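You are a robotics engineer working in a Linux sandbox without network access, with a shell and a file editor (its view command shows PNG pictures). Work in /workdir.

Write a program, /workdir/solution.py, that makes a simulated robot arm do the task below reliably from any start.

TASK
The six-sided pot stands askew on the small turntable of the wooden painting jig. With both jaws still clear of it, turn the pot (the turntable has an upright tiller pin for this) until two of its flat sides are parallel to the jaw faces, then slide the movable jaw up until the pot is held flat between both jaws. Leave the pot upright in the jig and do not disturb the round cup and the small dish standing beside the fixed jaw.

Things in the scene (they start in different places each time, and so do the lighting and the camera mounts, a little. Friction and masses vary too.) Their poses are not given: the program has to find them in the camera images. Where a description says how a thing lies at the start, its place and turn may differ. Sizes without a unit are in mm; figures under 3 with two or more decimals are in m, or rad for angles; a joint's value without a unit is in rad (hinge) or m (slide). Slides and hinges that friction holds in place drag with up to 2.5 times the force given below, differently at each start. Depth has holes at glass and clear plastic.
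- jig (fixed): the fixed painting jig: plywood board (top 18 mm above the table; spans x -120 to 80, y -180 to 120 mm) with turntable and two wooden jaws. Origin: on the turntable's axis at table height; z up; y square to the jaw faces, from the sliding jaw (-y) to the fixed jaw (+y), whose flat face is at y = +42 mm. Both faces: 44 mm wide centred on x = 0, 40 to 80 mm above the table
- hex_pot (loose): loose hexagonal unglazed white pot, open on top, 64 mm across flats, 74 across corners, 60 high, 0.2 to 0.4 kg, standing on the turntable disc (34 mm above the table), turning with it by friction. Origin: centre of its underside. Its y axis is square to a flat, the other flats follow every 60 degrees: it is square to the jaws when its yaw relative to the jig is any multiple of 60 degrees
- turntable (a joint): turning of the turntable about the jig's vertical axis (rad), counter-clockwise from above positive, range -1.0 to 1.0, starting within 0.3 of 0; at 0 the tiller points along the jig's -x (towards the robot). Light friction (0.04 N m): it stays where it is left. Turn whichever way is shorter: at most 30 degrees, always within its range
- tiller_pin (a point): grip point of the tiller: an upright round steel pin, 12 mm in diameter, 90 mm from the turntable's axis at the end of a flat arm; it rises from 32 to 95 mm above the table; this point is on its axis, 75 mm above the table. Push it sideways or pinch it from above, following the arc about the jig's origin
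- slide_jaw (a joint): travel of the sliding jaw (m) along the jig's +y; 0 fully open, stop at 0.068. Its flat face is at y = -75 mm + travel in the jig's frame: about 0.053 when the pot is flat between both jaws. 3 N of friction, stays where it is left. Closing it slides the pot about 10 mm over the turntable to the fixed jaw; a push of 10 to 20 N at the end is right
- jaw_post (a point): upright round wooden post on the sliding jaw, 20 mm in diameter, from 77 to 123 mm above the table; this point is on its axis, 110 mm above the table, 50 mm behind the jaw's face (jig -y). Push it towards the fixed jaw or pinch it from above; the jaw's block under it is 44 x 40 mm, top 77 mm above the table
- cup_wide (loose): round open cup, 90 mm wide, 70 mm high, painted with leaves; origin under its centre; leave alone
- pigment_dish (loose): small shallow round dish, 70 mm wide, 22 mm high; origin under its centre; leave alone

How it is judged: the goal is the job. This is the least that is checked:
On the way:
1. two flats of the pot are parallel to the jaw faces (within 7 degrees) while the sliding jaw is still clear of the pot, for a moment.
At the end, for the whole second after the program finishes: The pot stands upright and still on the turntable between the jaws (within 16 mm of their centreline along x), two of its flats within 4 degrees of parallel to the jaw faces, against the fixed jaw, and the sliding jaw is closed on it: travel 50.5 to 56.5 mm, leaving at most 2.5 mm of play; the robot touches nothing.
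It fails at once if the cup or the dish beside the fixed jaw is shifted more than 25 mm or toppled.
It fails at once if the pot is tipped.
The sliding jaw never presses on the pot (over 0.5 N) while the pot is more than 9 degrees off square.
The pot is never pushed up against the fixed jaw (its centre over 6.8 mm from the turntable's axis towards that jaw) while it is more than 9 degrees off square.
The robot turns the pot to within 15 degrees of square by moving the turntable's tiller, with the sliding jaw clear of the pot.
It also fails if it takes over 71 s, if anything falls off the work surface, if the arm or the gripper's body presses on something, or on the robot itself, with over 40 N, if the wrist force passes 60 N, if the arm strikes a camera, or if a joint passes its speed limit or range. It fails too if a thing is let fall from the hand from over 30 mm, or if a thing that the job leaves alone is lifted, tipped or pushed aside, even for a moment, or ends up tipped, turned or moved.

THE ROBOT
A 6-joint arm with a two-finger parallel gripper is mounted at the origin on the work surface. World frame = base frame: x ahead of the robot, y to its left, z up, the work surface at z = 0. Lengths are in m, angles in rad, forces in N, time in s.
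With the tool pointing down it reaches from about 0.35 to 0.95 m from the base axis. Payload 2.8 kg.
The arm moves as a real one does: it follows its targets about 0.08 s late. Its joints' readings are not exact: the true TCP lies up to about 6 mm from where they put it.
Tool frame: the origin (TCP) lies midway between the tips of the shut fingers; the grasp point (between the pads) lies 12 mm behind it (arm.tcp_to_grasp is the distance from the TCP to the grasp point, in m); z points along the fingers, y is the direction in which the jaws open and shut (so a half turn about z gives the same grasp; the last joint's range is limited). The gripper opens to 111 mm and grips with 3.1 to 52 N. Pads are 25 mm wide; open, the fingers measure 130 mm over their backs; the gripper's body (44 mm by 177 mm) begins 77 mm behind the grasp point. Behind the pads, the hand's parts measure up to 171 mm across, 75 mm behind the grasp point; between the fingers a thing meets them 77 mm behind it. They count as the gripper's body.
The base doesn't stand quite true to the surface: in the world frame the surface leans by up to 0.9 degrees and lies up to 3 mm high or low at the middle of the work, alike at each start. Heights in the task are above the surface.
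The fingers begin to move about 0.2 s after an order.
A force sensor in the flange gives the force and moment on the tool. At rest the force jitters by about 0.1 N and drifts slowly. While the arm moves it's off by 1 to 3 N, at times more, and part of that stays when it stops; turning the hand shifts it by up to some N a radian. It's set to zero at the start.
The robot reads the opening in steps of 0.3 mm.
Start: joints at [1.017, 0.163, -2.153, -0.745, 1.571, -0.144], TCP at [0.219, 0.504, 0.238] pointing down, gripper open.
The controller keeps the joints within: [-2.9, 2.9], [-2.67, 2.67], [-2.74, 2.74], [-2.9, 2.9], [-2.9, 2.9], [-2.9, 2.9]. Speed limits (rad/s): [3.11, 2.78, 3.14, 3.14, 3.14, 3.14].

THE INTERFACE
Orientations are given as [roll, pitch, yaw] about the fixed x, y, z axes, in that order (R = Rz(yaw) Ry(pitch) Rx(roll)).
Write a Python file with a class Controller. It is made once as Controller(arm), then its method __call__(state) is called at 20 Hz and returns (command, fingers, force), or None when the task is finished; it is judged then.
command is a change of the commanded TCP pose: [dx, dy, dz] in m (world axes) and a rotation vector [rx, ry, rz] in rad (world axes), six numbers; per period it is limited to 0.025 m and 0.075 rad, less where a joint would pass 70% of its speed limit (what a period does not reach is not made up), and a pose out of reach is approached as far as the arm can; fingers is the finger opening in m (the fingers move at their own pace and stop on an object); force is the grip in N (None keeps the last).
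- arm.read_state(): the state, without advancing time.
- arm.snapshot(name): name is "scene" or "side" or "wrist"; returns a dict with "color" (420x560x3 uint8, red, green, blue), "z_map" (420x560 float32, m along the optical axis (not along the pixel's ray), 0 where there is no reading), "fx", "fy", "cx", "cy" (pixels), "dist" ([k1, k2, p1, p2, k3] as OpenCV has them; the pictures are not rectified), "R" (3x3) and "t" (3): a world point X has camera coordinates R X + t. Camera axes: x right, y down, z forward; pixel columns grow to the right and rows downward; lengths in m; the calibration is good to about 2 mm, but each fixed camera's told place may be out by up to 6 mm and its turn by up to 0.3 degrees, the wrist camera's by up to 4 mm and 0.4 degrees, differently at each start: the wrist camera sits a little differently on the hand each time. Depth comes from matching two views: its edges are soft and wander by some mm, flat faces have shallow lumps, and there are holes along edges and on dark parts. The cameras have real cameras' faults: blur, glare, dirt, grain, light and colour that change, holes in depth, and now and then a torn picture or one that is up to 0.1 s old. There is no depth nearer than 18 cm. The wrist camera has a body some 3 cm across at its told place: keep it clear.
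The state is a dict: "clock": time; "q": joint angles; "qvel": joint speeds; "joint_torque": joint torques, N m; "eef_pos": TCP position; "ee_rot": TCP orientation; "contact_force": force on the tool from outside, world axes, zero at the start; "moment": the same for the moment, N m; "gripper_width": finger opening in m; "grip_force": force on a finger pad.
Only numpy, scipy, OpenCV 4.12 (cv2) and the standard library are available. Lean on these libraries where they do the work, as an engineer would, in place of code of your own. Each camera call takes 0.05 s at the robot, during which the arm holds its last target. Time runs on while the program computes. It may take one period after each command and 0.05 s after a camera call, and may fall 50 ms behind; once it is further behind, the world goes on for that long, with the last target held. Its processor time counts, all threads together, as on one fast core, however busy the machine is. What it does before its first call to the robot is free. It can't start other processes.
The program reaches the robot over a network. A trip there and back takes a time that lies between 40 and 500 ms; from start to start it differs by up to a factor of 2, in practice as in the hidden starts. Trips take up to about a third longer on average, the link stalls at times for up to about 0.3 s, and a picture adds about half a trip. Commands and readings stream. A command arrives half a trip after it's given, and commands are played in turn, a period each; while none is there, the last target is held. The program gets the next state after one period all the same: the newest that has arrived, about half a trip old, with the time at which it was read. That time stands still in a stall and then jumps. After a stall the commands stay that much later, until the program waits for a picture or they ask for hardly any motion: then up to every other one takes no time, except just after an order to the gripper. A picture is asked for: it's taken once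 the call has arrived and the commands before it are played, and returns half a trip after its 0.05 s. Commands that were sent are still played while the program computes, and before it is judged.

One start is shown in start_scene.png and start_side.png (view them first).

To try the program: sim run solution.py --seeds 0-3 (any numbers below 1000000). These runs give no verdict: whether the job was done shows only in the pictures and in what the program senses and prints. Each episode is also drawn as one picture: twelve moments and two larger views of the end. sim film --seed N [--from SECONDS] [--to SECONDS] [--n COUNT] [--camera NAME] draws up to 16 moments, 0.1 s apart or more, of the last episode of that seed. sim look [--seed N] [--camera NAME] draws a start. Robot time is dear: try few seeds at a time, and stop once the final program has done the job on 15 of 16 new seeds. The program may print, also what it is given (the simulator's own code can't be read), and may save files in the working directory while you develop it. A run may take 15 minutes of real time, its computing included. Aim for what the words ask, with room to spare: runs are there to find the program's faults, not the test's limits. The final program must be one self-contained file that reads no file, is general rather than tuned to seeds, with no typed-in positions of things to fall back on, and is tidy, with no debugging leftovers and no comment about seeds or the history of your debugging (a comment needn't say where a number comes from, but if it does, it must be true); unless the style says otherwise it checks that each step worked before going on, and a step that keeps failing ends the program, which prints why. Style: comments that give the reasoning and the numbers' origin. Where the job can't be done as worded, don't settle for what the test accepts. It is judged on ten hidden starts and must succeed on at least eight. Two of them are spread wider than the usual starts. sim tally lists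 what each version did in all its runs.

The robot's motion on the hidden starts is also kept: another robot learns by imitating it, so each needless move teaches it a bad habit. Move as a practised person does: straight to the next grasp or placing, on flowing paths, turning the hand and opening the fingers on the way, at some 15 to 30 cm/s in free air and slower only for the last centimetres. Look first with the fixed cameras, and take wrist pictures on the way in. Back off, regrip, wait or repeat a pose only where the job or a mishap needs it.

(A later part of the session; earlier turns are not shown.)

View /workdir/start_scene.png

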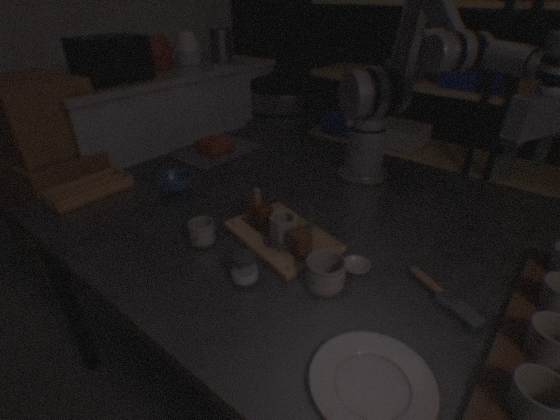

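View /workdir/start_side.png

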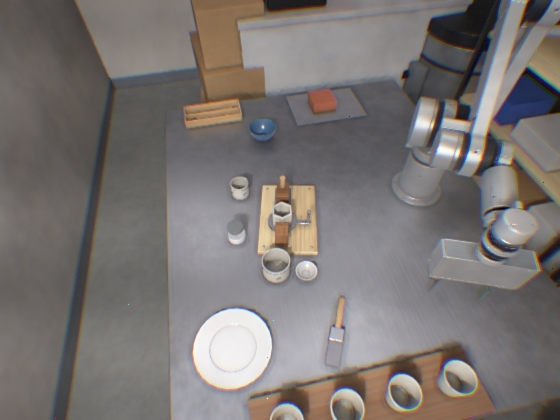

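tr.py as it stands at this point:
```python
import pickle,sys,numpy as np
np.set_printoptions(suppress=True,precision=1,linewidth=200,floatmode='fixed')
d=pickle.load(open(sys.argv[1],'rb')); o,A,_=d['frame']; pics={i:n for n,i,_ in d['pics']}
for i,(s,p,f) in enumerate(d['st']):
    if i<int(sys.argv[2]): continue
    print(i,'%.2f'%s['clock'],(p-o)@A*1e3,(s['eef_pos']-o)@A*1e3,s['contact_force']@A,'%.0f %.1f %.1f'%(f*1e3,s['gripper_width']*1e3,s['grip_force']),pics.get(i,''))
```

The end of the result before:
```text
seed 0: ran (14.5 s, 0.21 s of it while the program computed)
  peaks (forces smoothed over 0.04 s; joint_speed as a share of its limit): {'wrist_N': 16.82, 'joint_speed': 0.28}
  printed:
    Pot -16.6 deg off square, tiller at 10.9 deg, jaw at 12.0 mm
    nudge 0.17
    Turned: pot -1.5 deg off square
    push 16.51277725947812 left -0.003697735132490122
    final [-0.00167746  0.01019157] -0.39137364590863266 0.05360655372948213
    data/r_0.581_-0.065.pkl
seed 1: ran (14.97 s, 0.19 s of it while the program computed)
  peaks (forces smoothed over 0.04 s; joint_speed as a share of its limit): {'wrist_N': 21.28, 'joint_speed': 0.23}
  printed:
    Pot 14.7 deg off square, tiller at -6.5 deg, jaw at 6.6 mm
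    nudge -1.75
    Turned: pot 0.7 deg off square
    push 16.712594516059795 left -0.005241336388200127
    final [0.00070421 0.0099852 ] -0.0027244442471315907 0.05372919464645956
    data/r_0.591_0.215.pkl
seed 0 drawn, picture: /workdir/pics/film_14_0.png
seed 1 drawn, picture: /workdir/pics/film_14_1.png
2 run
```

```bash
cd /workdir; python tr.py data/r_0.591_0.215.pkl 45; python tr.py data/r_0.581_-0.065.pkl 75
```

View /workdir/pics/film_14_1.png

```text
45 2.96 [-94.1  -8.9 156.3] [-95.7  -7.7 165.4] [-3.5  0.0  0.5] 36 35.9 0.0 wrist
46 3.32 [-93.9  -8.1 155.8] [-93.1  -8.9 157.9] [-2.7  0.8  0.3] 36 35.9 0.0 
47 3.37 [-93.4  -6.0 154.3] [-93.1  -8.9 157.9] [-2.8  0.8  0.5] 36 35.9 0.0 
48 3.42 [-92.6  -2.8 151.3] [-93.1  -8.9 157.9] [-2.5  0.9  0.4] 36 35.9 0.0 
49 3.47 [-91.7   0.8 146.6] [-93.1  -8.9 158.0] [-2.7  0.6  0.4] 36 35.9 0.0 
50 3.52 [-91.0   3.8 140.4] [-93.0  -8.9 158.0] [-2.7  0.9  0.2] 36 35.9 0.0 
51 3.57 [-90.4   6.0 133.7] [-92.9  -8.9 158.1] [-2.9  0.7 -0.2] 36 35.9 0.0 
52 3.62 [-90.1   7.5 126.8] [-92.5  -9.0 158.1] [-2.5  0.5 -0.1] 36 35.9 0.0 
53 3.67 [-89.8   8.5 119.9] [-91.8  -8.4 157.2] [-3.3  0.1  0.6] 36 35.9 0.0 
54 3.72 [-89.7   9.1 112.8] [-90.7  -6.1 155.0] [-3.0 -0.1  0.8] 36 35.9 0.0 
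55 3.77 [-89.6   9.6 105.8] [-89.3  -2.6 150.9] [-2.7  1.3  0.2] 36 35.9 0.0 
56 3.82 [-89.5   9.9  98.8] [-87.7   0.8 145.2] [-2.0  0.7  0.1] 36 35.9 0.0 
57 3.87 [-89.5  10.0  92.0] [-86.8   3.4 138.1] [-3.0  1.0  0.2] 36 35.9 0.0 
58 3.92 [-89.4  10.1  85.7] [-86.8   5.3 130.1] [-3.3  1.4 -0.6] 36 35.9 0.0 
59 3.97 [-89.4  10.2  80.0] [-87.0   6.4 122.2] [-3.2  1.0 -1.3] 36 35.9 0.0 
60 4.02 [-89.4  10.2  75.1] [-87.0   7.1 114.7] [-3.2  1.3 -0.0] 36 35.9 0.0 
61 4.07 [-89.4  10.2  71.1] [-87.0   7.5 107.4] [-2.1  1.7  0.4] 36 35.9 0.0 
62 4.12 [-89.4  10.2  68.1] [-86.9   7.8 100.4] [-2.5  0.0  1.1] 36 35.9 0.0 
63 4.17 [-89.4  10.2  65.9] [-86.9   7.9  93.5] [-3.3  1.0  0.4] 36 35.9 0.0 
64 4.22 [-89.4  10.2  64.5] [-87.1   8.0  86.9] [-3.4  0.3 -0.0] 36 35.9 0.0 
65 4.27 [-89.4  10.2  63.8] [-87.3   8.0  80.8] [-2.7  0.6  0.4] 36 35.9 0.0 
66 4.32 [-89.4  10.2  63.5] [-87.5   8.1  75.4] [-2.7  0.4  0.0] 36 35.9 0.0 
67 4.37 [-89.4  10.2  63.5] [-87.9   8.2  71.0] [-2.9  0.4  0.8] 36 35.9 0.0 
68 4.42 [-89.4  10.2  63.5] [-88.3   8.5  67.6] [-3.2  0.1  0.1] 0 35.9 0.0 
69 4.47 [-89.4  10.2  63.5] [-88.6   8.8  65.4] [-3.2  0.6 -0.1] 0 35.9 0.0 
70 4.52 [-89.4  10.2  63.5] [-88.7   9.2  64.2] [-2.8  0.4  0.0] 0 35.9 0.0 
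71 4.57 [-89.4  10.2  63.5] [-88.7   9.6  64.0] [-2.8  0.7 -0.1] 0 35.9 0.0 
72 4.62 [-89.4  10.2  63.5] [-88.5   9.8  64.2] [-3.3  0.5  0.4] 0 35.9 0.0 
73 4.67 [-89.4  10.2  63.5] [-88.6  10.1  64.2] [-3.3  0.5  0.4] 0 35.9 0.0 
74 4.72 [-89.4  10.2  63.5] [-88.7  10.2  64.1] [-3.2  0.8  0.2] 0 35.9 0.0 
75 4.77 [-89.4  10.2  63.5] [-88.8  10.3  64.1] [-3.1  1.1  0.4] 0 35.9 0.0 
76 4.82 [-89.4  10.2  63.5] [-88.9  10.4  64.0] [-2.9  1.0  0.4] 0 35.1 0.0 
77 4.87 [-89.4  10.2  63.5] [-88.9  10.5  64.0] [-2.8  0.5  0.6] 0 30.9 0.0 
78 4.92 [-89.4  10.2  63.5] [-89.0  10.5  64.0] [-2.9  0.6  0.4] 0 25.7 0.0 
79 4.97 [-89.4  10.2  63.5] [-89.0  10.5  64.0] [-3.3  0.5  0.4] 0 19.6 0.0 
80 5.02 [-89.4  10.2  63.5] [-89.1  10.5  63.9] [-3.9 -0.6  1.1] 0 13.5 0.4 wrist
81 5.38 [-89.4  10.7  63.5] [-89.1  10.5  63.9] [-3.4  1.0  1.6] 0 11.9 6.0 
82 5.42 [-89.2  11.7  63.5] [-89.1  10.5  63.9] [-3.3  1.1  1.7] 0 11.9 6.0 
83 5.47 [-89.0  13.5  63.5] [-89.1  10.5  63.9] [-3.5  1.2  1.7] 0 11.9 6.0 
84 5.53 [-88.6  16.0  63.5] [-89.1  10.5  63.9] [-3.3  0.9  1.8] 0 11.9 6.0 
85 5.58 [-88.0  18.8  63.5] [-89.1  10.5  63.9] [-3.6  1.2  2.0] 0 11.9 6.0 
86 5.62 [-87.4  21.6  63.5] [-89.1  10.5  63.9] [-3.7  0.6  1.7] 0 11.9 6.0 
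87 5.67 [-86.7  24.2  63.5] [-89.1  11.0  64.0] [ 1.4 -0.7 -1.5] 0 11.9 6.0 
88 5.72 [-86.1  26.3  63.5] [-89.1  12.1  64.0] [ 5.5 -1.9 -2.9] 0 11.9 6.0 
89 5.78 [-85.5  28.0  63.5] [-89.2  13.9  64.0] [ 5.7 -2.0 -0.9] 0 11.9 6.0 
90 5.83 [-85.2  29.1  63.5] [-89.3  16.3  64.0] [ 5.5 -2.5 -0.2] 0 11.9 6.0 
91 5.88 [-85.0  29.7  63.5] [-89.5  19.1  64.0] [ 4.9 -2.3 -1.4] 0 11.9 6.0 
92 5.92 [-84.9  29.9  63.5] [-89.1  22.0  64.3] [ 2.1 -1.1 -8.4] 0 11.9 6.0 
93 5.97 [-84.9  30.0  63.5] [-88.5  24.6  64.6] [-0.2 -1.7 -8.8] 0 11.9 6.0 
94 6.02 [-84.9  30.0  63.5] [-88.1  26.5  64.8] [ 1.9 -1.4 -9.0] 36 11.9 6.0 wrist
95 6.38 [-84.9  30.0  63.5] [-87.0  30.5  65.1] [-0.1 -0.9 -9.0] 36 11.9 6.0 
96 6.42 [-84.9  30.0  63.5] [-87.0  30.5  65.2] [ 0.1 -1.1 -9.0] 36 11.9 6.0 
97 6.47 [-84.9  30.0  63.5] [-87.0  30.5  65.1] [ 0.2 -1.1 -9.0] 36 11.9 6.0 
98 6.53 [-84.9  30.0  63.5] [-87.0  30.5  65.1] [ 0.0 -1.4 -9.2] 36 11.9 6.0 
99 6.58 [-84.9  30.0  63.5] [-87.0  30.5  65.2] [-0.1 -1.2 -9.1] 36 11.9 6.0 
100 6.63 [-84.9  30.0  63.5] [-86.9  30.5  65.2] [ 0.0 -1.0 -9.2] 36 11.9 6.0 
101 6.68 [-84.9  30.0  63.5] [-87.0  30.5  65.1] [-0.1 -1.1 -9.3] 36 11.9 6.0 
102 6.72 [-84.9  30.0  63.5] [-86.9  30.6  65.2] [-4.1  1.4  0.6] 36 13.2 0.0 
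103 6.78 [-84.9  30.0  63.6] [-86.4  30.6  65.4] [-4.3  1.2  0.2] 36 17.7 0.0 
104 6.83 [-84.9  29.9  64.5] [-85.9  30.5  65.5] [-4.1  1.6 -0.0] 36 23.2 0.0 
105 6.88 [-84.8  29.9  66.9] [-85.4  30.5  65.6] [-3.7  1.6  0.0] 36 29.3 0.0 
106 6.92 [-84.7  29.7  71.2] [-85.1  30.5  65.4] [-3.6  1.5 -0.1] 36 33.7 0.0 
107 6.97 [-84.4  29.2  77.6] [-84.9  30.5  65.1] [-3.7  1.5  0.3] 36 35.1 0.0 
108 7.03 [-83.8  28.0  85.9] [-84.9  30.5  64.7] [-3.6  1.2  0.4] 36 35.6 0.0 
109 7.08 [-82.6  26.0  95.5] [-85.0  30.5  64.4] [-3.6  1.0  0.6] 36 35.9 0.0 
110 7.12 [-80.8  22.8 105.5] [-85.7  30.5  63.7] [-3.8  1.4  1.1] 36 35.9 0.0 
111 7.17 [-78.5  18.7 115.1] [-87.1  30.6  63.1] [-4.0  1.6 -0.9] 36 35.9 0.0 
112 7.23 [-75.7  13.7 124.2] [-88.4  30.7  65.5] [-3.8  0.9 -1.7] 36 35.9 0.0 
113 7.28 [-72.5   7.9 132.7] [-88.6  30.7  70.0] [-3.7  0.4 -1.6] 36 35.9 0.0 
114 7.33 [-68.8   1.4 140.5] [-87.9  30.7  78.1] [-4.7  0.7 -0.8] 36 35.9 0.0 
115 7.38 [-64.8  -5.8 147.5] [-86.2  30.3  88.3] [-4.6  1.5 -0.5] 36 35.9 0.0 
116 7.42 [-60.5 -13.4 153.7] [-83.6  28.2  99.8] [-4.3  1.7 -0.3] 36 35.9 0.0 
117 7.48 [-56.0 -21.5 159.3] [-79.8  23.9 113.3] [-3.5  1.8  1.0] 36 35.9 0.0 
118 7.53 [-51.3 -29.9 164.0] [-76.8  19.9 122.2] [-4.8  1.2 -0.2] 36 35.9 0.0 
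119 7.58 [-46.4 -38.6 168.0] [-73.0  14.2 131.6] [-4.3  1.4  0.4] 36 35.9 0.0 
120 7.62 [-41.3 -47.6 171.1] [-69.2   7.7 139.8] [-4.2  1.2 -0.2] 36 35.9 0.0 
121 7.67 [-36.2 -56.7 173.4] [-65.1   0.6 146.9] [-3.8  0.4  0.2] 36 35.9 0.0 
122 7.72 [-31.0 -66.0 174.8] [-60.8  -7.0 153.0] [-3.2  0.8  0.6] 36 35.9 0.0 
123 7.78 [-25.7 -75.4 175.1] [-56.2 -15.1 158.4] [-3.8  1.0  0.8] 36 35.9 0.0 
124 7.83 [-20.4 -84.8 174.1] [-51.4 -23.5 163.0] [-4.2  2.9  1.4] 36 35.9 0.0 
125 7.88 [-15.3 -93.9 171.5] [-46.4 -32.2 166.9] [-3.2  1.7 -0.6] 36 35.9 0.0 
126 7.92 [ -10.6 -102.4  167.0] [-41.2 -41.2 171.0] [-4.2  0.7  0.3] 36 35.9 0.0 
127 7.97 [  -6.5 -109.6  160.2] [-35.5 -50.4 175.4] [-2.9  1.7  1.0] 36 35.9 0.0 
128 8.03 [  -3.6 -114.8  151.6] [-29.6 -59.8 178.6] [-3.7  2.6  1.0] 36 35.9 0.0 
129 8.07 [  -1.8 -118.0  142.4] [-23.9 -69.2 180.0] [-3.7  2.6  1.2] 36 35.9 0.0 
130 8.12 [  -0.8 -119.7  133.5] [-18.5 -78.5 179.5] [-2.4  0.9  0.6] 36 35.9 0.0 
131 8.18 [  -0.3 -120.6  125.3] [-13.3 -87.6 177.0] [-3.1  0.7  1.8] 36 35.9 0.0 
132 8.22 [  -0.1 -121.0  118.1] [ -9.7 -95.8 171.4] [-3.1  1.3  0.8] 36 35.9 0.0 
133 8.28 [  -0.0 -121.1  112.1] [  -6.6 -102.9  163.8] [-3.5  0.3  1.1] 36 35.9 0.0 
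134 8.32 [  -0.0 -121.2  107.4] [  -3.7 -108.4  155.0] [-2.9  1.0  1.0] 36 35.9 0.0 
135 8.38 [  -0.0 -121.2  103.8] [  -2.1 -111.9  144.9] [-2.5  0.2  2.0] 36 35.9 0.0 
136 8.43 [  -0.0 -121.2  101.2] [  -1.1 -113.8  134.9] [-3.2 -0.0  0.1] 36 35.9 0.0 
137 8.47 [  -0.0 -121.2   99.7] [   0.0 -114.8  126.3] [-2.2  0.5 -0.7] 36 35.9 0.0 
138 8.53 [  -0.0 -121.2   98.8] [   1.2 -115.3  119.3] [-2.9  0.9 -0.6] 36 35.9 0.0 
139 8.57 [  -0.0 -121.2   98.5] [   2.2 -115.7  113.7] [-2.6  0.3 -0.9] 36 35.9 0.0 
140 8.63 [   0.0 -121.2   98.5] [   3.1 -116.1  108.8] [-2.7  1.3  0.6] 36 35.9 0.0 
141 8.68 [   0.0 -120.7   98.5] [   3.0 -116.6  105.9] [-3.1  0.3 -0.2] 36 35.9 0.0 
142 8.73 [   0.0 -120.1   98.5] [   2.3 -117.4  102.7] [-2.2  0.5 -0.4] 36 35.9 0.0 
143 8.78 [   0.0 -119.3   98.5] [   1.9 -118.1  101.3] [-2.5  1.0 -0.3] 36 35.9 0.0 
144 8.83 [   0.0 -118.3   98.5] [   1.5 -119.0  100.4] [-3.1  0.7  0.6] 36 35.9 0.0 
145 8.88 [   0.0 -117.1   98.5] [   1.4 -119.5  100.3] [-3.1  0.7  0.7] 36 35.9 0.0 
146 8.93 [   0.0 -115.6   98.5] [   1.3 -120.0  100.4] [-3.2  0.8  0.6] 36 35.9 0.0 
147 8.97 [   0.0 -113.6   98.5] [   1.2 -120.0  100.3] [-3.1  1.2  0.2] 36 35.9 0.0 
148 9.03 [   0.0 -111.3   98.5] [   0.9 -119.9  100.1] [-2.7  0.4  0.1] 36 35.9 0.0 
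149 9.07 [   0.0 -108.3   98.5] [   0.7 -119.9  100.0] [-2.7  0.8  0.3] 36 35.9 0.0 
150 9.12 [   0.0 -105.3   98.5] [   0.4 -119.8   99.8] [-3.1  0.6  0.6] 36 35.9 0.0 
151 9.18 [   0.0 -102.3   98.5] [   0.2 -119.7   99.6] [-2.5  0.2  0.6] 36 35.9 0.0 
152 9.22 [  0.0 -99.3  98.5] [  -0.1 -119.3   99.4] [-2.1  0.3  0.6] 36 35.9 0.0 
153 9.28 [  0.0 -96.3  98.5] [  -0.2 -117.6   99.2] [-2.9  0.6 -0.3] 36 35.9 0.0 
154 9.32 [  0.0 -93.3  98.5] [  -0.3 -114.9   98.8] [-3.0  0.4  0.6] 36 35.9 0.0 
155 9.38 [  0.0 -90.3  98.5] [  -0.3 -112.5   98.7] [-5.7 -8.3  2.7] 36 36.2 3.7 
156 9.43 [  0.0 -87.3  98.5] [  -0.1 -109.2   98.6] [-6.2 -7.2  5.9] 36 36.2 3.7 
157 9.47 [  0.0 -84.4  98.5] [   0.0 -106.0   98.4] [-5.3 -7.3  6.5] 36 36.2 3.6 
158 9.53 [  0.0 -82.0  98.5] [   0.1 -102.8   98.2] [-4.9 -6.5  6.6] 36 36.2 3.6 
159 9.57 [  0.0 -79.9  98.5] [  0.2 -99.8  98.0] [-3.5 -6.3  7.7] 36 36.2 3.6 
160 9.62 [  0.0 -78.1  98.5] [  0.3 -96.8  97.8] [-3.6 -7.4  7.9] 36 36.2 3.6 
161 9.68 [  0.0 -76.6  98.5] [  0.3 -93.7  97.6] [-2.5 -7.0  6.7] 36 36.2 3.6 
162 9.72 [  0.0 -75.3  98.5] [  0.3 -90.7  97.3] [-2.7 -7.4  7.1] 36 36.2 3.6 
163 9.78 [  0.0 -74.2  98.5] [  0.2 -87.4  97.1] [-3.2 -7.3  7.2] 36 36.2 3.5 
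164 9.83 [  0.0 -73.3  98.5] [  0.2 -84.9  96.8] [-2.4 -7.0  6.9] 36 36.2 3.5 
165 9.87 [  0.0 -72.5  98.5] [  0.2 -83.4  96.7] [-2.3 -6.8  6.5] 36 36.2 3.4 
166 9.93 [  0.0 -71.9  98.5] [  0.1 -81.2  96.6] [-2.6 -6.4  6.6] 36 36.2 3.4 
167 9.98 [  0.0 -71.3  98.5] [  0.1 -79.4  96.4] [-2.2 -6.4  6.1] 36 36.2 3.3 
168 10.03 [  0.0 -70.8  98.5] [  0.1 -78.2  96.3] [-1.9 -6.6  6.8] 36 36.2 3.3 
169 10.07 [  0.0 -70.4  98.5] [  0.1 -77.3  96.3] [-1.9 -7.3  7.4] 36 36.2 3.5 
170 10.12 [  0.0 -70.1  98.5] [  0.1 -76.5  96.2] [-2.3 -7.1  7.6] 36 36.2 3.6 
171 10.18 [  0.0 -69.8  98.5] [  0.1 -75.7  96.1] [-1.8 -7.1  7.5] 36 36.2 3.6 
172 10.22 [  0.0 -69.5  98.5] [  0.1 -75.0  96.1] [-1.8 -7.4  6.7] 36 36.2 3.6 
173 10.28 [  0.0 -69.3  98.5] [  0.0 -74.4  96.1] [-1.7 -7.4  7.1] 36 36.2 3.5 
174 10.32 [  0.0 -69.0  98.5] [  0.0 -74.0  96.0] [-1.8 -7.2  6.8] 36 36.2 3.5 
175 10.38 [  0.0 -68.8  98.5] [  0.0 -73.6  96.0] [-1.6 -7.1  6.8] 36 36.2 3.5 
176 10.43 [  0.0 -68.5  98.5] [  0.0 -73.2  95.9] [-1.6 -6.9  7.6] 36 36.2 3.5 
177 10.47 [  0.0 -68.3  98.5] [ -0.0 -72.9  95.9] [-1.3 -6.8  7.2] 36 36.2 3.5 
178 10.53 [  0.0 -68.0  98.5] [  0.0 -72.7  95.9] [-1.8 -6.7  7.2] 36 36.2 3.5 
179 10.57 [  0.0 -67.8  98.5] [ -0.0 -72.4  95.9] [-1.6 -6.7  7.4] 36 36.2 3.5 
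180 10.62 [  0.0 -67.5  98.5] [ -0.0 -72.2  95.9] [-1.2 -7.1  6.9] 36 36.2 3.5 
181 10.68 [  0.0 -67.3  98.5] [ -0.0 -71.9  95.8] [-1.5 -6.9  7.0] 36 36.2 3.5 
182 10.72 [  0.0 -67.0  98.5] [ -0.0 -71.7  95.8] [-1.4 -7.1  6.8] 36 36.2 3.5 
183 10.78 [  0.0 -66.8  98.5] [ -0.0 -71.4  95.8] [-1.4 -7.0  6.9] 36 36.2 3.5 
184 10.83 [  0.0 -66.5  98.5] [ -0.1 -71.1  95.8] [-1.2 -7.0  6.9] 36 36.2 3.5 
185 10.88 [  0.0 -66.3  98.5] [ -0.0 -70.9  95.8] [-0.9 -6.9  6.6] 36 36.2 3.5 
186 10.93 [  0.0 -66.0  98.5] [ -0.1 -70.7  95.7] [-1.1 -7.1  7.2] 36 36.2 3.5 
187 10.97 [  0.0 -65.8  98.5] [ -0.1 -70.4  95.7] [-1.0 -7.0  7.5] 36 36.2 3.5 
188 11.03 [  0.0 -65.5  98.5] [ -0.1 -70.1  95.7] [-0.9 -6.8  7.3] 36 36.2 3.5 
189 11.07 [  0.0 -65.3  98.5] [ -0.1 -69.9  95.7] [-1.0 -6.8  7.0] 36 36.2 3.5 
190 11.12 [  0.0 -65.0  98.5] [ -0.1 -69.7  95.7] [-0.8 -6.9  6.5] 36 36.2 3.5 
191 11.18 [  0.0 -64.8  98.5] [ -0.1 -69.4  95.6] [-1.1 -6.9  7.0] 36 36.2 3.5 
192 11.22 [  0.0 -64.5  98.5] [ -0.1 -69.2  95.6] [-1.4 -7.2  6.8] 36 36.2 3.5 
193 11.28 [  0.0 -64.3  98.5] [ -0.1 -68.9  95.6] [-1.6 -7.1  7.1] 36 36.2 3.5 
194 11.32 [  0.0 -64.0  98.5] [ -0.1 -68.7  95.6] [-1.2 -7.3  6.6] 36 36.2 3.5 
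195 11.38 [  0.0 -63.8  98.5] [ -0.1 -68.4  95.5] [-0.7 -7.2  7.2] 36 36.2 3.5 
196 11.43 [  0.0 -63.5  98.5] [ -0.1 -68.2  95.5] [-1.0 -7.3  6.9] 36 36.2 3.5 
197 11.48 [  0.0 -63.3  98.5] [ -0.2 -67.9  95.5] [-1.1 -7.5  7.3] 36 36.2 3.5 
198 11.53 [  0.0 -63.0  98.5] [ -0.2 -67.7  95.5] [-1.2 -7.4  6.9] 36 36.2 3.5 
199 11.57 [  0.0 -62.8  98.5] [ -0.2 -67.4  95.5] [-1.0 -7.4  6.7] 36 36.2 3.5 
200 11.62 [  0.0 -62.5  98.5] [ -0.2 -67.2  95.5] [-1.4 -7.3  6.3] 36 36.2 3.5 
201 11.68 [  0.0 -62.3  98.5] [ -0.2 -66.9  95.5] [-1.0 -7.6  5.9] 36 36.2 3.5 
202 11.72 [  0.0 -62.0  98.5] [ -0.2 -66.6  95.5] [ 0.9 -7.4  1.5] 36 36.2 3.5 
203 11.78 [  0.0 -61.8  98.5] [ -0.3 -66.4  95.6] [ 3.4 -9.9 -1.6] 36 36.2 5.0 
204 11.82 [  0.0 -61.5  98.5] [ -0.3 -66.4  95.6] [  3.8 -10.8  -2.1] 36 36.2 5.3 
205 11.88 [  0.0 -61.5  98.5] [ -0.3 -66.4  95.6] [  4.2 -11.7  -2.5] 36 36.2 5.7 
206 11.93 [  0.0 -61.5  98.5] [ -0.3 -66.4  95.6] [  4.9 -12.7  -3.1] 36 36.2 6.2 
207 11.97 [  0.0 -61.5  98.5] [ -0.3 -66.4  95.6] [  5.4 -13.8  -3.8] 36 36.2 6.7 
208 12.03 [  0.0 -61.5  98.5] [ -0.3 -66.4  95.6] [  6.4 -14.9  -4.6] 36 36.2 7.2 
209 12.07 [  0.0 -61.5  98.5] [ -0.3 -66.3  95.6] [  7.0 -15.8  -5.3] 36 36.2 7.7 
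210 12.12 [  0.0 -61.5  98.5] [ -0.3 -66.3  95.6] [  7.6 -16.5  -5.8] 36 36.2 8.0 
211 12.18 [  0.0 -61.5  98.5] [ -0.3 -66.3  95.6] [  7.5 -16.4  -5.8] 36 36.2 8.0 
212 12.22 [  0.0 -61.5  98.5] [ -0.3 -66.3  95.6] [  7.5 -16.5  -5.5] 36 36.2 8.0 
213 12.28 [  0.0 -61.5  98.5] [ -0.3 -66.3  95.6] [  7.5 -16.4  -5.8] 36 36.2 8.0 
214 12.32 [  0.0 -61.5  98.5] [ -0.3 -66.3  95.6] [  7.7 -16.2  -5.7] 36 36.2 8.0 
215 12.38 [  0.0 -61.6  98.5] [ -0.3 -66.3  95.6] [  7.5 -16.4  -5.8] 36 36.2 8.0 
216 12.43 [  0.0 -62.3  98.5] [ -0.3 -66.3  95.6] [  7.5 -16.3  -5.7] 36 36.2 8.0 
217 12.47 [  0.0 -64.0  98.6] [ -0.3 -66.3  95.6] [  7.5 -16.3  -5.6] 36 36.2 8.0 
218 12.53 [  0.0 -66.7 100.1] [ -0.3 -66.3  95.6] [  7.5 -16.4  -5.7] 36 36.2 8.0 
219 12.57 [  0.0 -68.2 104.6] [ -0.3 -66.3  95.6] [  7.5 -16.3  -5.5] 36 36.2 8.0 
220 12.62 [  0.0 -68.9 110.6] [ -0.3 -66.3  95.6] [  7.6 -16.2  -5.6] 36 36.2 8.0 
221 12.68 [  0.0 -69.2 117.8] [ -0.3 -66.3  95.6] [  7.8 -16.3  -5.6] 36 36.2 8.0 
222 12.72 [  0.0 -69.4 125.6] [ -0.3 -66.3  95.6] [  7.5 -16.2  -5.8] 36 36.2 8.0 
223 12.78 [  0.0 -69.5 133.5] [ -0.4 -66.3  95.6] [  8.3 -16.5 -10.3] 36 36.2 8.1 
224 12.82 [  0.0 -69.5 140.9] [ -0.6 -66.4  96.3] [ -1.3 -12.0 -11.0] 36 36.2 6.0 
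225 12.88 [  0.0 -69.5 147.6] [ -1.4 -66.5  98.4] [-1.3 -5.7 -6.4] 36 36.2 3.0 
226 12.93 [  0.0 -69.5 153.3] [ -2.7 -66.5 102.6] [-1.3 -5.7 -5.6] 36 36.2 3.0 
227 12.97 [  0.0 -69.5 157.9] [ -4.0 -66.4 108.7] [-1.3 -7.4 -6.6] 36 36.2 3.7 
228 13.03 [  0.0 -69.5 161.2] [ -5.1 -66.2 116.1] [-3.2 -5.0 -5.9] 36 36.2 3.0 
229 13.07 [  0.0 -69.5 163.4] [ -4.6 -65.6 125.0] [-2.9  1.3 -0.6] 36 36.2 0.0 
230 13.13 [  0.0 -69.5 164.5] [ -3.4 -65.6 135.6] [-2.1  1.1  1.5] 36 35.9 0.0 
231 13.18 [  0.0 -69.5 165.0] [ -2.8 -65.6 143.4] [-2.5  1.2  0.4] 36 35.9 0.0 
232 13.22 [  0.0 -69.5 165.0] [ -2.5 -65.6 148.8] [-1.8  0.3  0.2] 36 35.9 0.0 
233 13.28 [  0.0 -69.5 165.0] [ -2.3 -65.6 153.9] [-2.0  0.9  0.0] 36 35.9 0.0 wrist
75 4.57 [-88.4 -16.9  66.0] [-83.2 -15.7  89.5] [ 6.4 -3.1 -0.4] 36 35.9 0.0 
76 4.62 [-88.4 -16.9  64.6] [-83.5 -15.8  83.1] [ 5.4 -3.8 -0.1] 36 35.9 0.0 
77 4.67 [-88.4 -16.9  63.8] [-83.8 -15.9  77.4] [ 5.8 -3.7 -1.0] 36 35.9 0.0 
78 4.72 [-88.4 -16.9  63.5] [-84.2 -16.1  72.0] [ 5.9 -3.2 -0.3] 36 35.9 0.0 
79 4.77 [-88.4 -16.9  63.5] [-84.7 -16.2  69.0] [ 5.6 -4.1 -0.3] 36 35.9 0.0 
80 4.82 [-88.4 -16.9  63.5] [-85.6 -16.3  66.4] [ 5.9 -3.3 -0.6] 0 35.9 0.0 
81 4.88 [-88.4 -16.9  63.5] [-86.3 -16.4  64.8] [ 5.8 -3.5 -0.5] 0 35.9 0.0 
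82 4.92 [-88.4 -16.9  63.5] [-86.6 -16.4  64.4] [ 5.8 -3.0 -0.4] 0 35.9 0.0 
83 4.97 [-88.4 -16.9  63.5] [-86.8 -16.4  64.5] [ 5.6 -3.3 -0.5] 0 35.9 0.0 
84 5.02 [-88.4 -16.9  63.5] [-87.0 -16.4  64.4] [ 5.6 -3.3 -0.3] 0 35.9 0.0 
85 5.07 [-88.4 -16.9  63.5] [-87.3 -16.4  64.3] [ 6.0 -3.3 -0.2] 0 35.9 0.0 
86 5.12 [-88.4 -16.9  63.5] [-87.6 -16.5  64.2] [ 5.6 -3.4 -0.0] 0 35.9 0.0 
87 5.17 [-88.4 -16.9  63.5] [-87.8 -16.5  64.1] [ 5.7 -4.0  0.0] 0 35.1 0.0 
88 5.22 [-88.4 -16.9  63.5] [-87.9 -16.5  64.1] [ 5.8 -3.7  0.5] 0 30.9 0.0 
89 5.27 [-88.4 -16.9  63.5] [-88.0 -16.5  64.0] [ 6.0 -3.6  0.3] 0 25.7 0.0 
90 5.32 [-88.4 -16.9  63.5] [-88.1 -16.5  64.0] [ 5.8 -3.5 -0.0] 0 19.6 0.0 
91 5.37 [-88.4 -17.0  63.5] [-88.2 -16.5  64.0] [ 6.0 -3.2  0.2] 0 13.5 0.0 wrist
92 5.65 [-88.3 -17.4  63.5] [-88.2 -16.5  63.9] [ 6.1 -3.0  0.5] 0 11.9 6.0 
93 5.71 [-88.1 -18.4  63.5] [-88.2 -16.5  64.0] [ 6.4 -3.1  0.4] 0 11.9 6.0 
94 5.75 [-87.7 -20.2  63.5] [-88.2 -16.5  63.9] [ 6.3 -3.1  0.2] 0 11.9 6.0 
95 5.80 [-87.1 -22.6  63.5] [-88.2 -16.5  64.0] [ 6.2 -3.0  0.3] 0 11.9 6.0 
96 5.86 [-86.4 -25.3  63.5] [-88.2 -16.5  63.9] [ 6.5 -2.8  0.4] 0 11.9 6.0 
97 5.91 [-85.5 -28.0  63.5] [-88.1 -16.7  63.9] [ 6.1 -3.0  0.7] 0 11.9 6.0 
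98 5.95 [-84.6 -30.8  63.5] [-88.0 -17.5  64.0] [ 6.0 -2.4  0.5] 0 11.9 6.0 
99 6.00 [-83.6 -33.4  63.5] [-87.7 -19.2  63.9] [ 8.7 -0.4  0.7] 0 11.9 6.0 
100 6.06 [-82.6 -35.8  63.5] [-87.1 -21.9  64.0] [ 9.5 -0.6 -0.7] 0 11.9 6.0 
101 6.10 [-81.6 -37.9  63.5] [-86.5 -24.1  64.0] [11.7  1.1 -2.8] 0 11.9 6.0 
102 6.16 [-80.9 -39.4  63.5] [-85.8 -27.3  64.1] [13.5  1.7 -3.3] 0 11.9 6.0 
103 6.20 [-80.4 -40.5  63.5] [-85.2 -29.7  64.2] [14.5  1.9 -2.0] 0 11.9 6.0 
104 6.25 [-80.1 -41.0  63.5] [-84.7 -32.3  64.2] [13.6  2.3 -1.4] 0 11.9 6.0 
105 6.30 [-80.0 -41.2  63.5] [-84.1 -34.8  64.3] [13.7  2.3 -1.0] 0 11.9 6.0 
106 6.36 [-80.0 -41.3  63.5] [-83.7 -37.2  64.3] [14.6  2.9 -1.0] 0 11.9 6.0 
107 6.40 [-80.0 -41.3  63.5] [-83.4 -38.5  64.3] [14.3  3.1 -1.2] 36 11.9 6.0 wrist
108 6.68 [-80.0 -41.3  63.5] [-82.6 -40.5  64.5] [12.8  3.0 -6.9] 36 11.9 6.0 
109 6.73 [-80.0 -41.3  63.5] [-82.6 -40.5  64.5] [12.7  3.1 -6.6] 36 11.9 6.0 
110 6.78 [-80.0 -41.3  63.5] [-82.6 -40.5  64.5] [12.4  3.2 -6.7] 36 11.9 6.0 
111 6.83 [-80.0 -41.3  63.5] [-82.6 -40.5  64.5] [12.2  3.1 -6.7] 36 11.9 6.0 
112 6.89 [-80.0 -41.3  63.5] [-82.6 -40.5  64.5] [12.7  2.9 -6.5] 36 11.9 6.0 
113 6.93 [-80.0 -41.3  63.5] [-82.6 -40.5  64.5] [12.6  3.1 -6.7] 36 11.9 6.0 
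114 6.99 [-80.0 -41.3  63.5] [-82.7 -40.6  64.5] [ 5.0 -1.0  0.0] 36 13.8 0.0 
115 7.04 [-80.0 -41.3  63.6] [-82.7 -40.6  64.5] [ 4.7 -1.3 -0.4] 36 18.5 0.0 
116 7.08 [-80.0 -41.3  64.5] [-82.5 -40.6  64.5] [ 4.5 -1.3 -0.9] 36 23.2 0.0 
117 7.14 [-79.9 -41.3  67.0] [-81.5 -40.6  65.0] [ 4.3 -1.1  0.3] 36 30.1 0.0 
118 7.18 [-79.9 -41.4  71.4] [-80.8 -40.5  65.2] [ 4.5 -1.2  0.1] 36 33.7 0.0 
119 7.23 [-79.6 -41.6  77.9] [-80.6 -40.5  65.1] [ 4.8 -0.9 -0.4] 36 35.1 0.0 
120 7.28 [-78.9 -42.2  86.3] [-80.6 -40.5  64.8] [ 5.3 -1.2 -0.1] 36 35.6 0.0 
121 7.33 [-77.7 -43.3  96.2] [-81.5 -40.8  64.0] [ 5.0 -1.8 -0.8] 36 35.9 0.0 
122 7.38 [-75.9 -44.9 106.8] [-82.8 -41.2  64.0] [ 5.3 -1.8 -1.1] 36 35.9 0.0 
123 7.43 [-73.4 -47.1 117.2] [-83.7 -41.5  66.7] [ 5.1 -1.8 -1.8] 36 35.9 0.0 
124 7.48 [-70.3 -49.9 127.3] [-83.8 -41.9  72.4] [ 4.7 -1.3 -1.7] 36 35.9 0.0 
125 7.54 [-66.5 -53.3 137.0] [-82.7 -42.7  82.6] [ 4.4 -1.0 -2.1] 36 35.9 0.0 
126 7.58 [-61.9 -57.4 146.0] [-81.0 -43.5  91.6] [ 5.8 -1.5 -2.1] 36 35.9 0.0 
127 7.63 [-56.6 -62.1 154.3] [-78.2 -45.1 103.7] [ 4.1 -1.9 -1.1] 36 35.9 0.0 
128 7.68 [-50.6 -67.5 161.7] [-74.6 -47.3 116.0] [ 4.0 -2.5 -0.1] 36 35.9 0.0 
129 7.73 [-43.9 -73.6 167.8] [-70.6 -50.1 127.6] [ 4.1 -1.1 -0.0] 36 35.9 0.0 
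130 7.78 [-36.5 -80.2 172.4] [-66.2 -53.5 138.2] [ 5.0 -1.1 -0.8] 36 35.9 0.0 
131 7.83 [-28.5 -87.2 174.9] [-61.3 -57.6 147.8] [ 5.0 -1.3  0.2] 36 35.9 0.0 
132 7.89 [-20.4 -94.5 174.5] [-54.8 -63.3 157.6] [ 5.5 -1.3  0.1] 36 35.9 0.0 
133 7.94 [ -12.9 -101.2  170.3] [-48.4 -68.8 164.9] [ 4.6 -2.9  1.0] 36 35.9 0.0 
134 7.99 [  -7.3 -106.3  162.6] [-41.9 -74.5 170.5] [ 4.2 -3.5 -0.2] 36 35.9 0.0 
135 8.03 [  -3.7 -109.4  153.1] [-36.2 -79.6 174.1] [ 5.1 -3.1 -1.4] 36 35.9 0.0 
136 8.08 [  -1.8 -111.1  143.3] [-27.9 -86.5 178.5] [ 5.0 -1.9  0.7] 36 35.9 0.0 
137 8.13 [  -0.8 -112.0  134.1] [-18.9 -93.7 180.9] [ 5.5 -3.7  1.4] 36 35.9 0.0 
138 8.18 [  -0.3 -112.4  125.7] [ -12.0 -100.4  177.8] [ 5.7 -3.1  1.6] 36 35.9 0.0 
139 8.24 [  -0.1 -112.6  118.4] [  -6.4 -106.5  168.4] [ 6.4 -3.9  1.6] 36 35.9 0.0 
140 8.28 [  -0.0 -112.7  112.4] [  -3.8 -109.4  159.3] [ 6.9 -3.6  0.4] 36 35.9 0.0 
141 8.33 [  -0.0 -112.7  107.5] [  -2.1 -111.4  147.5] [ 6.9 -5.4  0.8] 36 35.9 0.0 
142 8.39 [  -0.0 -112.7  103.8] [  -0.1 -112.6  135.5] [ 5.8 -4.1  0.2] 36 35.9 0.0 
143 8.43 [  -0.0 -112.7  101.3] [   1.3 -112.9  128.4] [ 5.8 -4.8 -0.3] 36 35.9 0.0 
144 8.48 [  -0.0 -112.7   99.7] [   2.3 -113.2  121.1] [ 6.3 -4.4  0.6] 36 35.9 0.0 
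145 8.53 [  -0.0 -112.7   98.8] [   2.3 -113.3  114.7] [ 5.9 -2.9 -0.8] 36 35.9 0.0 
146 8.58 [  -0.0 -112.7   98.5] [   2.3 -113.5  109.7] [ 6.1 -4.1 -1.2] 36 35.9 0.0 
147 8.63 [  -0.0 -112.7   98.5] [   2.2 -113.5  106.1] [ 6.3 -4.9 -0.8] 36 35.9 0.0 
148 8.69 [  -0.0 -112.2   98.5] [   1.9 -113.6  103.0] [ 5.9 -4.3 -0.1] 36 35.9 0.0 
149 8.73 [  -0.0 -111.6   98.5] [   1.6 -113.6  101.6] [ 6.7 -3.7  0.1] 36 35.9 0.0 
150 8.78 [  -0.0 -110.8   98.5] [   1.3 -113.6  100.7] [ 6.7 -3.8 -0.2] 36 35.9 0.0 
151 8.83 [  -0.0 -109.9   98.5] [   1.2 -113.5  100.5] [ 6.1 -4.0 -0.1] 36 35.9 0.0 
152 8.88 [  -0.0 -108.6   98.5] [   1.2 -113.5  100.6] [ 6.1 -4.0 -0.1] 36 35.9 0.0 
153 8.93 [  -0.0 -107.1   98.5] [   1.1 -113.5  100.5] [ 5.8 -4.2  0.1] 36 35.9 0.0 
154 8.99 [  -0.0 -105.2   98.5] [   1.0 -113.5  100.5] [ 6.1 -4.4  0.5] 36 35.9 0.0 
155 9.03 [  -0.0 -102.8   98.5] [   0.9 -113.4  100.5] [ 6.2 -5.1  0.6] 36 35.9 0.0 
156 9.08 [ -0.0 -99.8  98.5] [   0.9 -112.5  100.4] [ 5.5 -5.3  0.4] 36 35.9 0.0 
157 9.13 [ -0.0 -96.8  98.5] [   0.8 -111.0  100.4] [ 6.1 -4.6  0.2] 36 35.9 0.0 
158 9.18 [ -0.0 -93.8  98.5] [   0.8 -109.0  100.4] [ 6.2 -4.9  0.5] 36 35.9 0.0 
159 9.23 [ -0.0 -90.8  98.5] [   0.6 -106.5  100.2] [ 5.6 -4.8 -0.3] 36 35.9 0.0 
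160 9.29 [ -0.0 -87.8  98.5] [   0.5 -103.9  100.0] [  9.2 -11.9   4.4] 36 36.2 3.5 
161 9.33 [ -0.0 -84.8  98.5] [   0.5 -101.5   99.9] [  8.8 -11.1   6.0] 36 36.2 3.5 
162 9.38 [ -0.0 -81.9  98.5] [  0.3 -98.3  99.8] [ 10.0 -11.2   5.4] 36 36.2 3.4 
163 9.43 [ -0.0 -79.4  98.5] [  0.1 -95.2  99.7] [ 10.6 -11.3   4.8] 36 36.2 3.4 
164 9.45 [  0.0 -77.2  98.5] [  0.0 -94.2  99.7] [ 11.1 -11.3   4.5] 36 36.2 3.4 
165 9.53 [  0.0 -75.4  98.5] [ -0.4 -89.1  99.6] [ 11.8 -11.3   3.7] 36 36.2 3.4 
166 9.59 [  0.0 -73.8  98.5] [ -0.7 -85.6  99.4] [ 11.4 -11.0   4.7] 36 36.2 3.4 
167 9.63 [  0.0 -72.5  98.5] [ -0.9 -83.5  99.3] [ 11.3 -10.9   4.2] 36 36.2 3.2 
168 9.68 [  0.0 -71.4  98.5] [ -1.1 -81.4  99.2] [ 11.3 -11.5   4.2] 36 36.2 3.2 
169 9.73 [  0.0 -70.5  98.5] [ -1.3 -79.3  99.1] [ 11.1 -11.0   3.8] 36 36.2 3.2 
170 9.78 [  0.0 -69.6  98.5] [ -1.5 -77.4  99.0] [ 10.6 -11.3   4.0] 36 36.2 3.2 
171 9.83 [  0.0 -69.0  98.5] [ -1.7 -75.6  98.9] [ 10.9 -10.5   4.5] 36 36.2 3.1 
172 9.88 [  0.0 -68.4  98.5] [ -1.9 -74.1  98.8] [ 10.3 -11.2   4.2] 36 36.2 3.1 
173 9.93 [  0.0 -67.9  98.5] [ -2.0 -72.9  98.7] [ 10.1 -10.9   4.4] 36 36.2 3.1 
174 9.98 [  0.0 -67.5  98.5] [ -2.1 -71.9  98.7] [ 10.0 -11.7   3.5] 36 36.2 3.4 
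175 10.03 [  0.0 -67.1  98.5] [ -2.0 -71.0  98.7] [  7.6 -11.0   2.0] 36 36.2 3.4 
176 10.08 [  0.0 -66.8  98.5] [ -2.0 -70.3  98.7] [  8.0 -10.6   3.3] 36 36.2 3.4 
177 10.13 [  0.0 -66.5  98.5] [ -2.0 -69.7  98.7] [  8.2 -10.7   3.2] 36 36.2 3.4 
178 10.18 [  0.0 -66.3  98.5] [ -2.0 -69.2  98.7] [  8.0 -10.9   3.0] 36 36.2 3.4 
179 10.23 [  0.0 -66.0  98.5] [ -2.0 -68.7  98.7] [  7.8 -11.3   2.8] 36 36.2 3.4 
180 10.29 [  0.0 -65.8  98.5] [ -2.0 -68.3  98.7] [  8.2 -11.6   2.6] 36 36.2 3.3 
181 10.33 [  0.0 -65.5  98.5] [ -2.0 -68.0  98.7] [  8.1 -11.2   2.5] 36 36.2 3.3 
182 10.38 [  0.0 -65.3  98.5] [ -2.0 -67.7  98.7] [  7.6 -11.4   2.7] 36 36.2 3.3 
183 10.44 [  0.0 -65.0  98.5] [ -2.0 -67.4  98.7] [  7.6 -10.9   2.7] 36 36.2 3.3 
184 10.48 [  0.0 -64.8  98.5] [ -2.0 -67.2  98.7] [  7.8 -10.8   2.4] 36 36.2 3.3 
185 10.53 [  0.0 -64.5  98.5] [ -2.0 -67.0  98.7] [  7.6 -11.0   2.2] 36 36.2 3.3 
186 10.58 [  0.0 -64.3  98.5] [ -2.0 -66.7  98.7] [  7.5 -11.1   2.3] 36 36.2 3.3 
187 10.64 [  0.0 -64.0  98.5] [ -2.0 -66.4  98.7] [  7.7 -11.5   2.2] 36 36.2 3.3 
188 10.68 [  0.0 -63.8  98.5] [ -2.0 -66.2  98.7] [  7.9 -11.0   2.4] 36 36.2 3.3 
189 10.73 [  0.0 -63.5  98.5] [ -2.0 -66.0  98.7] [  7.5 -11.3   2.0] 36 36.2 3.3 
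190 10.79 [  0.0 -63.3  98.5] [ -2.0 -65.7  98.7] [  7.2 -11.5   2.2] 36 36.2 3.3 
191 10.84 [  0.0 -63.0  98.5] [ -2.0 -65.4  98.7] [  7.3 -11.1   2.2] 36 36.2 3.3 
192 10.88 [  0.0 -62.8  98.5] [ -2.0 -65.2  98.6] [  7.1 -11.0   2.5] 36 36.2 3.3 
193 10.93 [  0.0 -62.5  98.5] [ -2.0 -65.0  98.7] [  7.3 -11.2   1.5] 36 36.2 3.3 
194 10.99 [  0.0 -62.3  98.5] [ -2.0 -64.7  98.6] [  7.1 -10.9   1.3] 36 36.2 3.3 
195 11.03 [  0.0 -62.0  98.5] [ -2.0 -64.5  98.7] [  7.2 -11.2   1.4] 36 36.2 3.3 
196 11.08 [  0.0 -61.8  98.5] [ -2.0 -64.2  98.6] [  7.2 -11.4   0.9] 36 36.2 3.3 
197 11.13 [  0.0 -61.5  98.5] [ -2.0 -64.0  98.6] [  7.1 -11.7   1.0] 36 36.2 3.3 
198 11.18 [  0.0 -61.3  98.5] [ -2.0 -63.7  98.6] [  6.9 -11.4   0.7] 36 36.2 3.3 
199 11.23 [  0.0 -61.0  98.5] [ -2.0 -63.5  98.7] [  6.8 -11.2   0.7] 36 36.2 3.3 
200 11.28 [  0.0 -60.8  98.5] [ -2.0 -63.4  98.7] [  6.8 -13.5   0.1] 36 36.2 4.3 
201 11.33 [  0.0 -60.5  98.5] [ -2.0 -63.4  98.6] [  6.6 -14.6   0.1] 36 36.2 4.8 
202 11.38 [  0.0 -60.3  98.5] [ -2.0 -63.4  98.6] [  6.4 -15.6   0.1] 36 36.2 5.3 
203 11.43 [  0.0 -60.0  98.5] [ -2.0 -63.4  98.6] [  6.6 -16.1  -0.1] 36 36.2 5.7 
204 11.48 [  0.0 -60.0  98.5] [ -2.0 -63.4  98.6] [  6.5 -17.2  -0.6] 36 36.2 6.2 
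205 11.53 [  0.0 -60.0  98.5] [ -2.0 -63.4  98.6] [  6.5 -18.3  -0.1] 36 36.2 6.7 
206 11.59 [  0.0 -60.0  98.5] [ -2.0 -63.3  98.6] [  6.6 -19.1  -0.4] 36 36.2 7.2 
207 11.64 [  0.0 -60.0  98.5] [ -2.0 -63.3  98.6] [  6.4 -20.4  -0.5] 36 36.2 7.7 
208 11.68 [  0.0 -60.0  98.5] [ -2.0 -63.3  98.6] [  6.7 -20.7  -0.6] 36 36.2 8.1 
209 11.73 [  0.0 -60.0  98.5] [ -2.0 -63.3  98.6] [  6.7 -20.9  -0.7] 36 36.2 8.2 
210 11.78 [  0.0 -60.0  98.5] [ -2.0 -63.3  98.6] [  6.8 -20.8  -0.5] 36 36.2 8.1 
211 11.83 [  0.0 -60.0  98.5] [ -2.0 -63.3  98.6] [  6.5 -20.9  -0.6] 36 36.2 8.1 
212 11.88 [  0.0 -60.0  98.5] [ -2.0 -63.3  98.6] [  6.5 -21.0  -0.6] 36 36.2 8.1 
213 11.93 [  0.0 -60.0  98.5] [ -2.0 -63.3  98.6] [  6.6 -20.9  -0.6] 36 36.2 8.1 
214 11.98 [  0.0 -60.1  98.5] [ -2.0 -63.3  98.6] [  6.7 -20.8  -0.5] 36 36.2 8.1 
215 12.03 [  0.0 -60.8  98.5] [ -2.0 -63.3  98.6] [  6.7 -21.0  -0.6] 36 36.2 8.1 
216 12.08 [  0.0 -62.5  98.6] [ -2.0 -63.3  98.6] [  6.6 -21.0  -0.4] 36 36.2 8.1 
217 12.13 [  0.0 -65.2 100.1] [ -2.0 -63.3  98.6] [  6.5 -21.0  -0.7] 36 36.2 8.1 
218 12.18 [  0.0 -66.7 104.6] [ -2.0 -63.3  98.6] [  6.5 -20.8  -0.5] 36 36.2 8.1 
219 12.23 [  0.0 -67.4 110.6] [ -2.0 -63.3  98.6] [  6.6 -20.7  -0.6] 36 36.2 8.1 
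220 12.28 [  0.0 -67.7 117.8] [ -2.0 -63.3  98.6] [  6.7 -21.0  -0.6] 36 36.2 8.1 
221 12.34 [  0.0 -67.9 125.6] [ -2.0 -63.3  98.6] [  7.6 -20.8   1.2] 36 36.2 8.1 
222 12.38 [  0.0 -68.0 133.5] [ -2.2 -63.4  98.5] [ 10.8 -17.6   9.2] 36 36.2 6.6 
223 12.43 [  0.0 -68.0 140.9] [ -3.2 -63.6  98.4] [ 9.4 -7.5 -0.4] 36 36.2 1.8 
224 12.48 [  0.0 -68.0 147.6] [ -5.7 -63.6  99.4] [ 7.6 -6.0 -3.0] 36 36.2 1.2 
225 12.53 [  0.0 -68.0 153.3] [ -7.0 -63.6 103.9] [ 5.3 -3.9 -2.6] 36 36.2 0.5 
226 12.58 [  0.0 -68.0 157.9] [ -6.8 -63.5 111.5] [ 6.2 -3.8 -1.8] 36 35.9 0.1 
227 12.64 [  0.0 -68.0 161.2] [ -5.8 -63.3 122.2] [ 5.5 -3.7 -0.2] 36 35.9 0.0 
228 12.69 [  0.0 -68.0 163.4] [ -4.9 -63.2 131.4] [ 5.7 -4.2 -0.4] 36 35.9 0.0 
229 12.73 [  0.0 -68.0 164.5] [ -4.4 -63.1 138.4] [ 5.6 -4.6  0.2] 36 35.9 0.0 
230 12.78 [  0.0 -68.0 165.0] [ -3.9 -63.1 145.6] [ 5.7 -4.1  0.2] 36 35.9 0.0 
231 12.83 [  0.0 -68.0 165.0] [ -3.6 -63.0 151.4] [ 5.8 -4.5  0.6] 36 35.9 0.0 
232 12.88 [  0.0 -68.0 165.0] [ -3.4 -63.2 155.7] [ 5.4 -3.9 -0.0] 36 35.9 0.0 wrist
```

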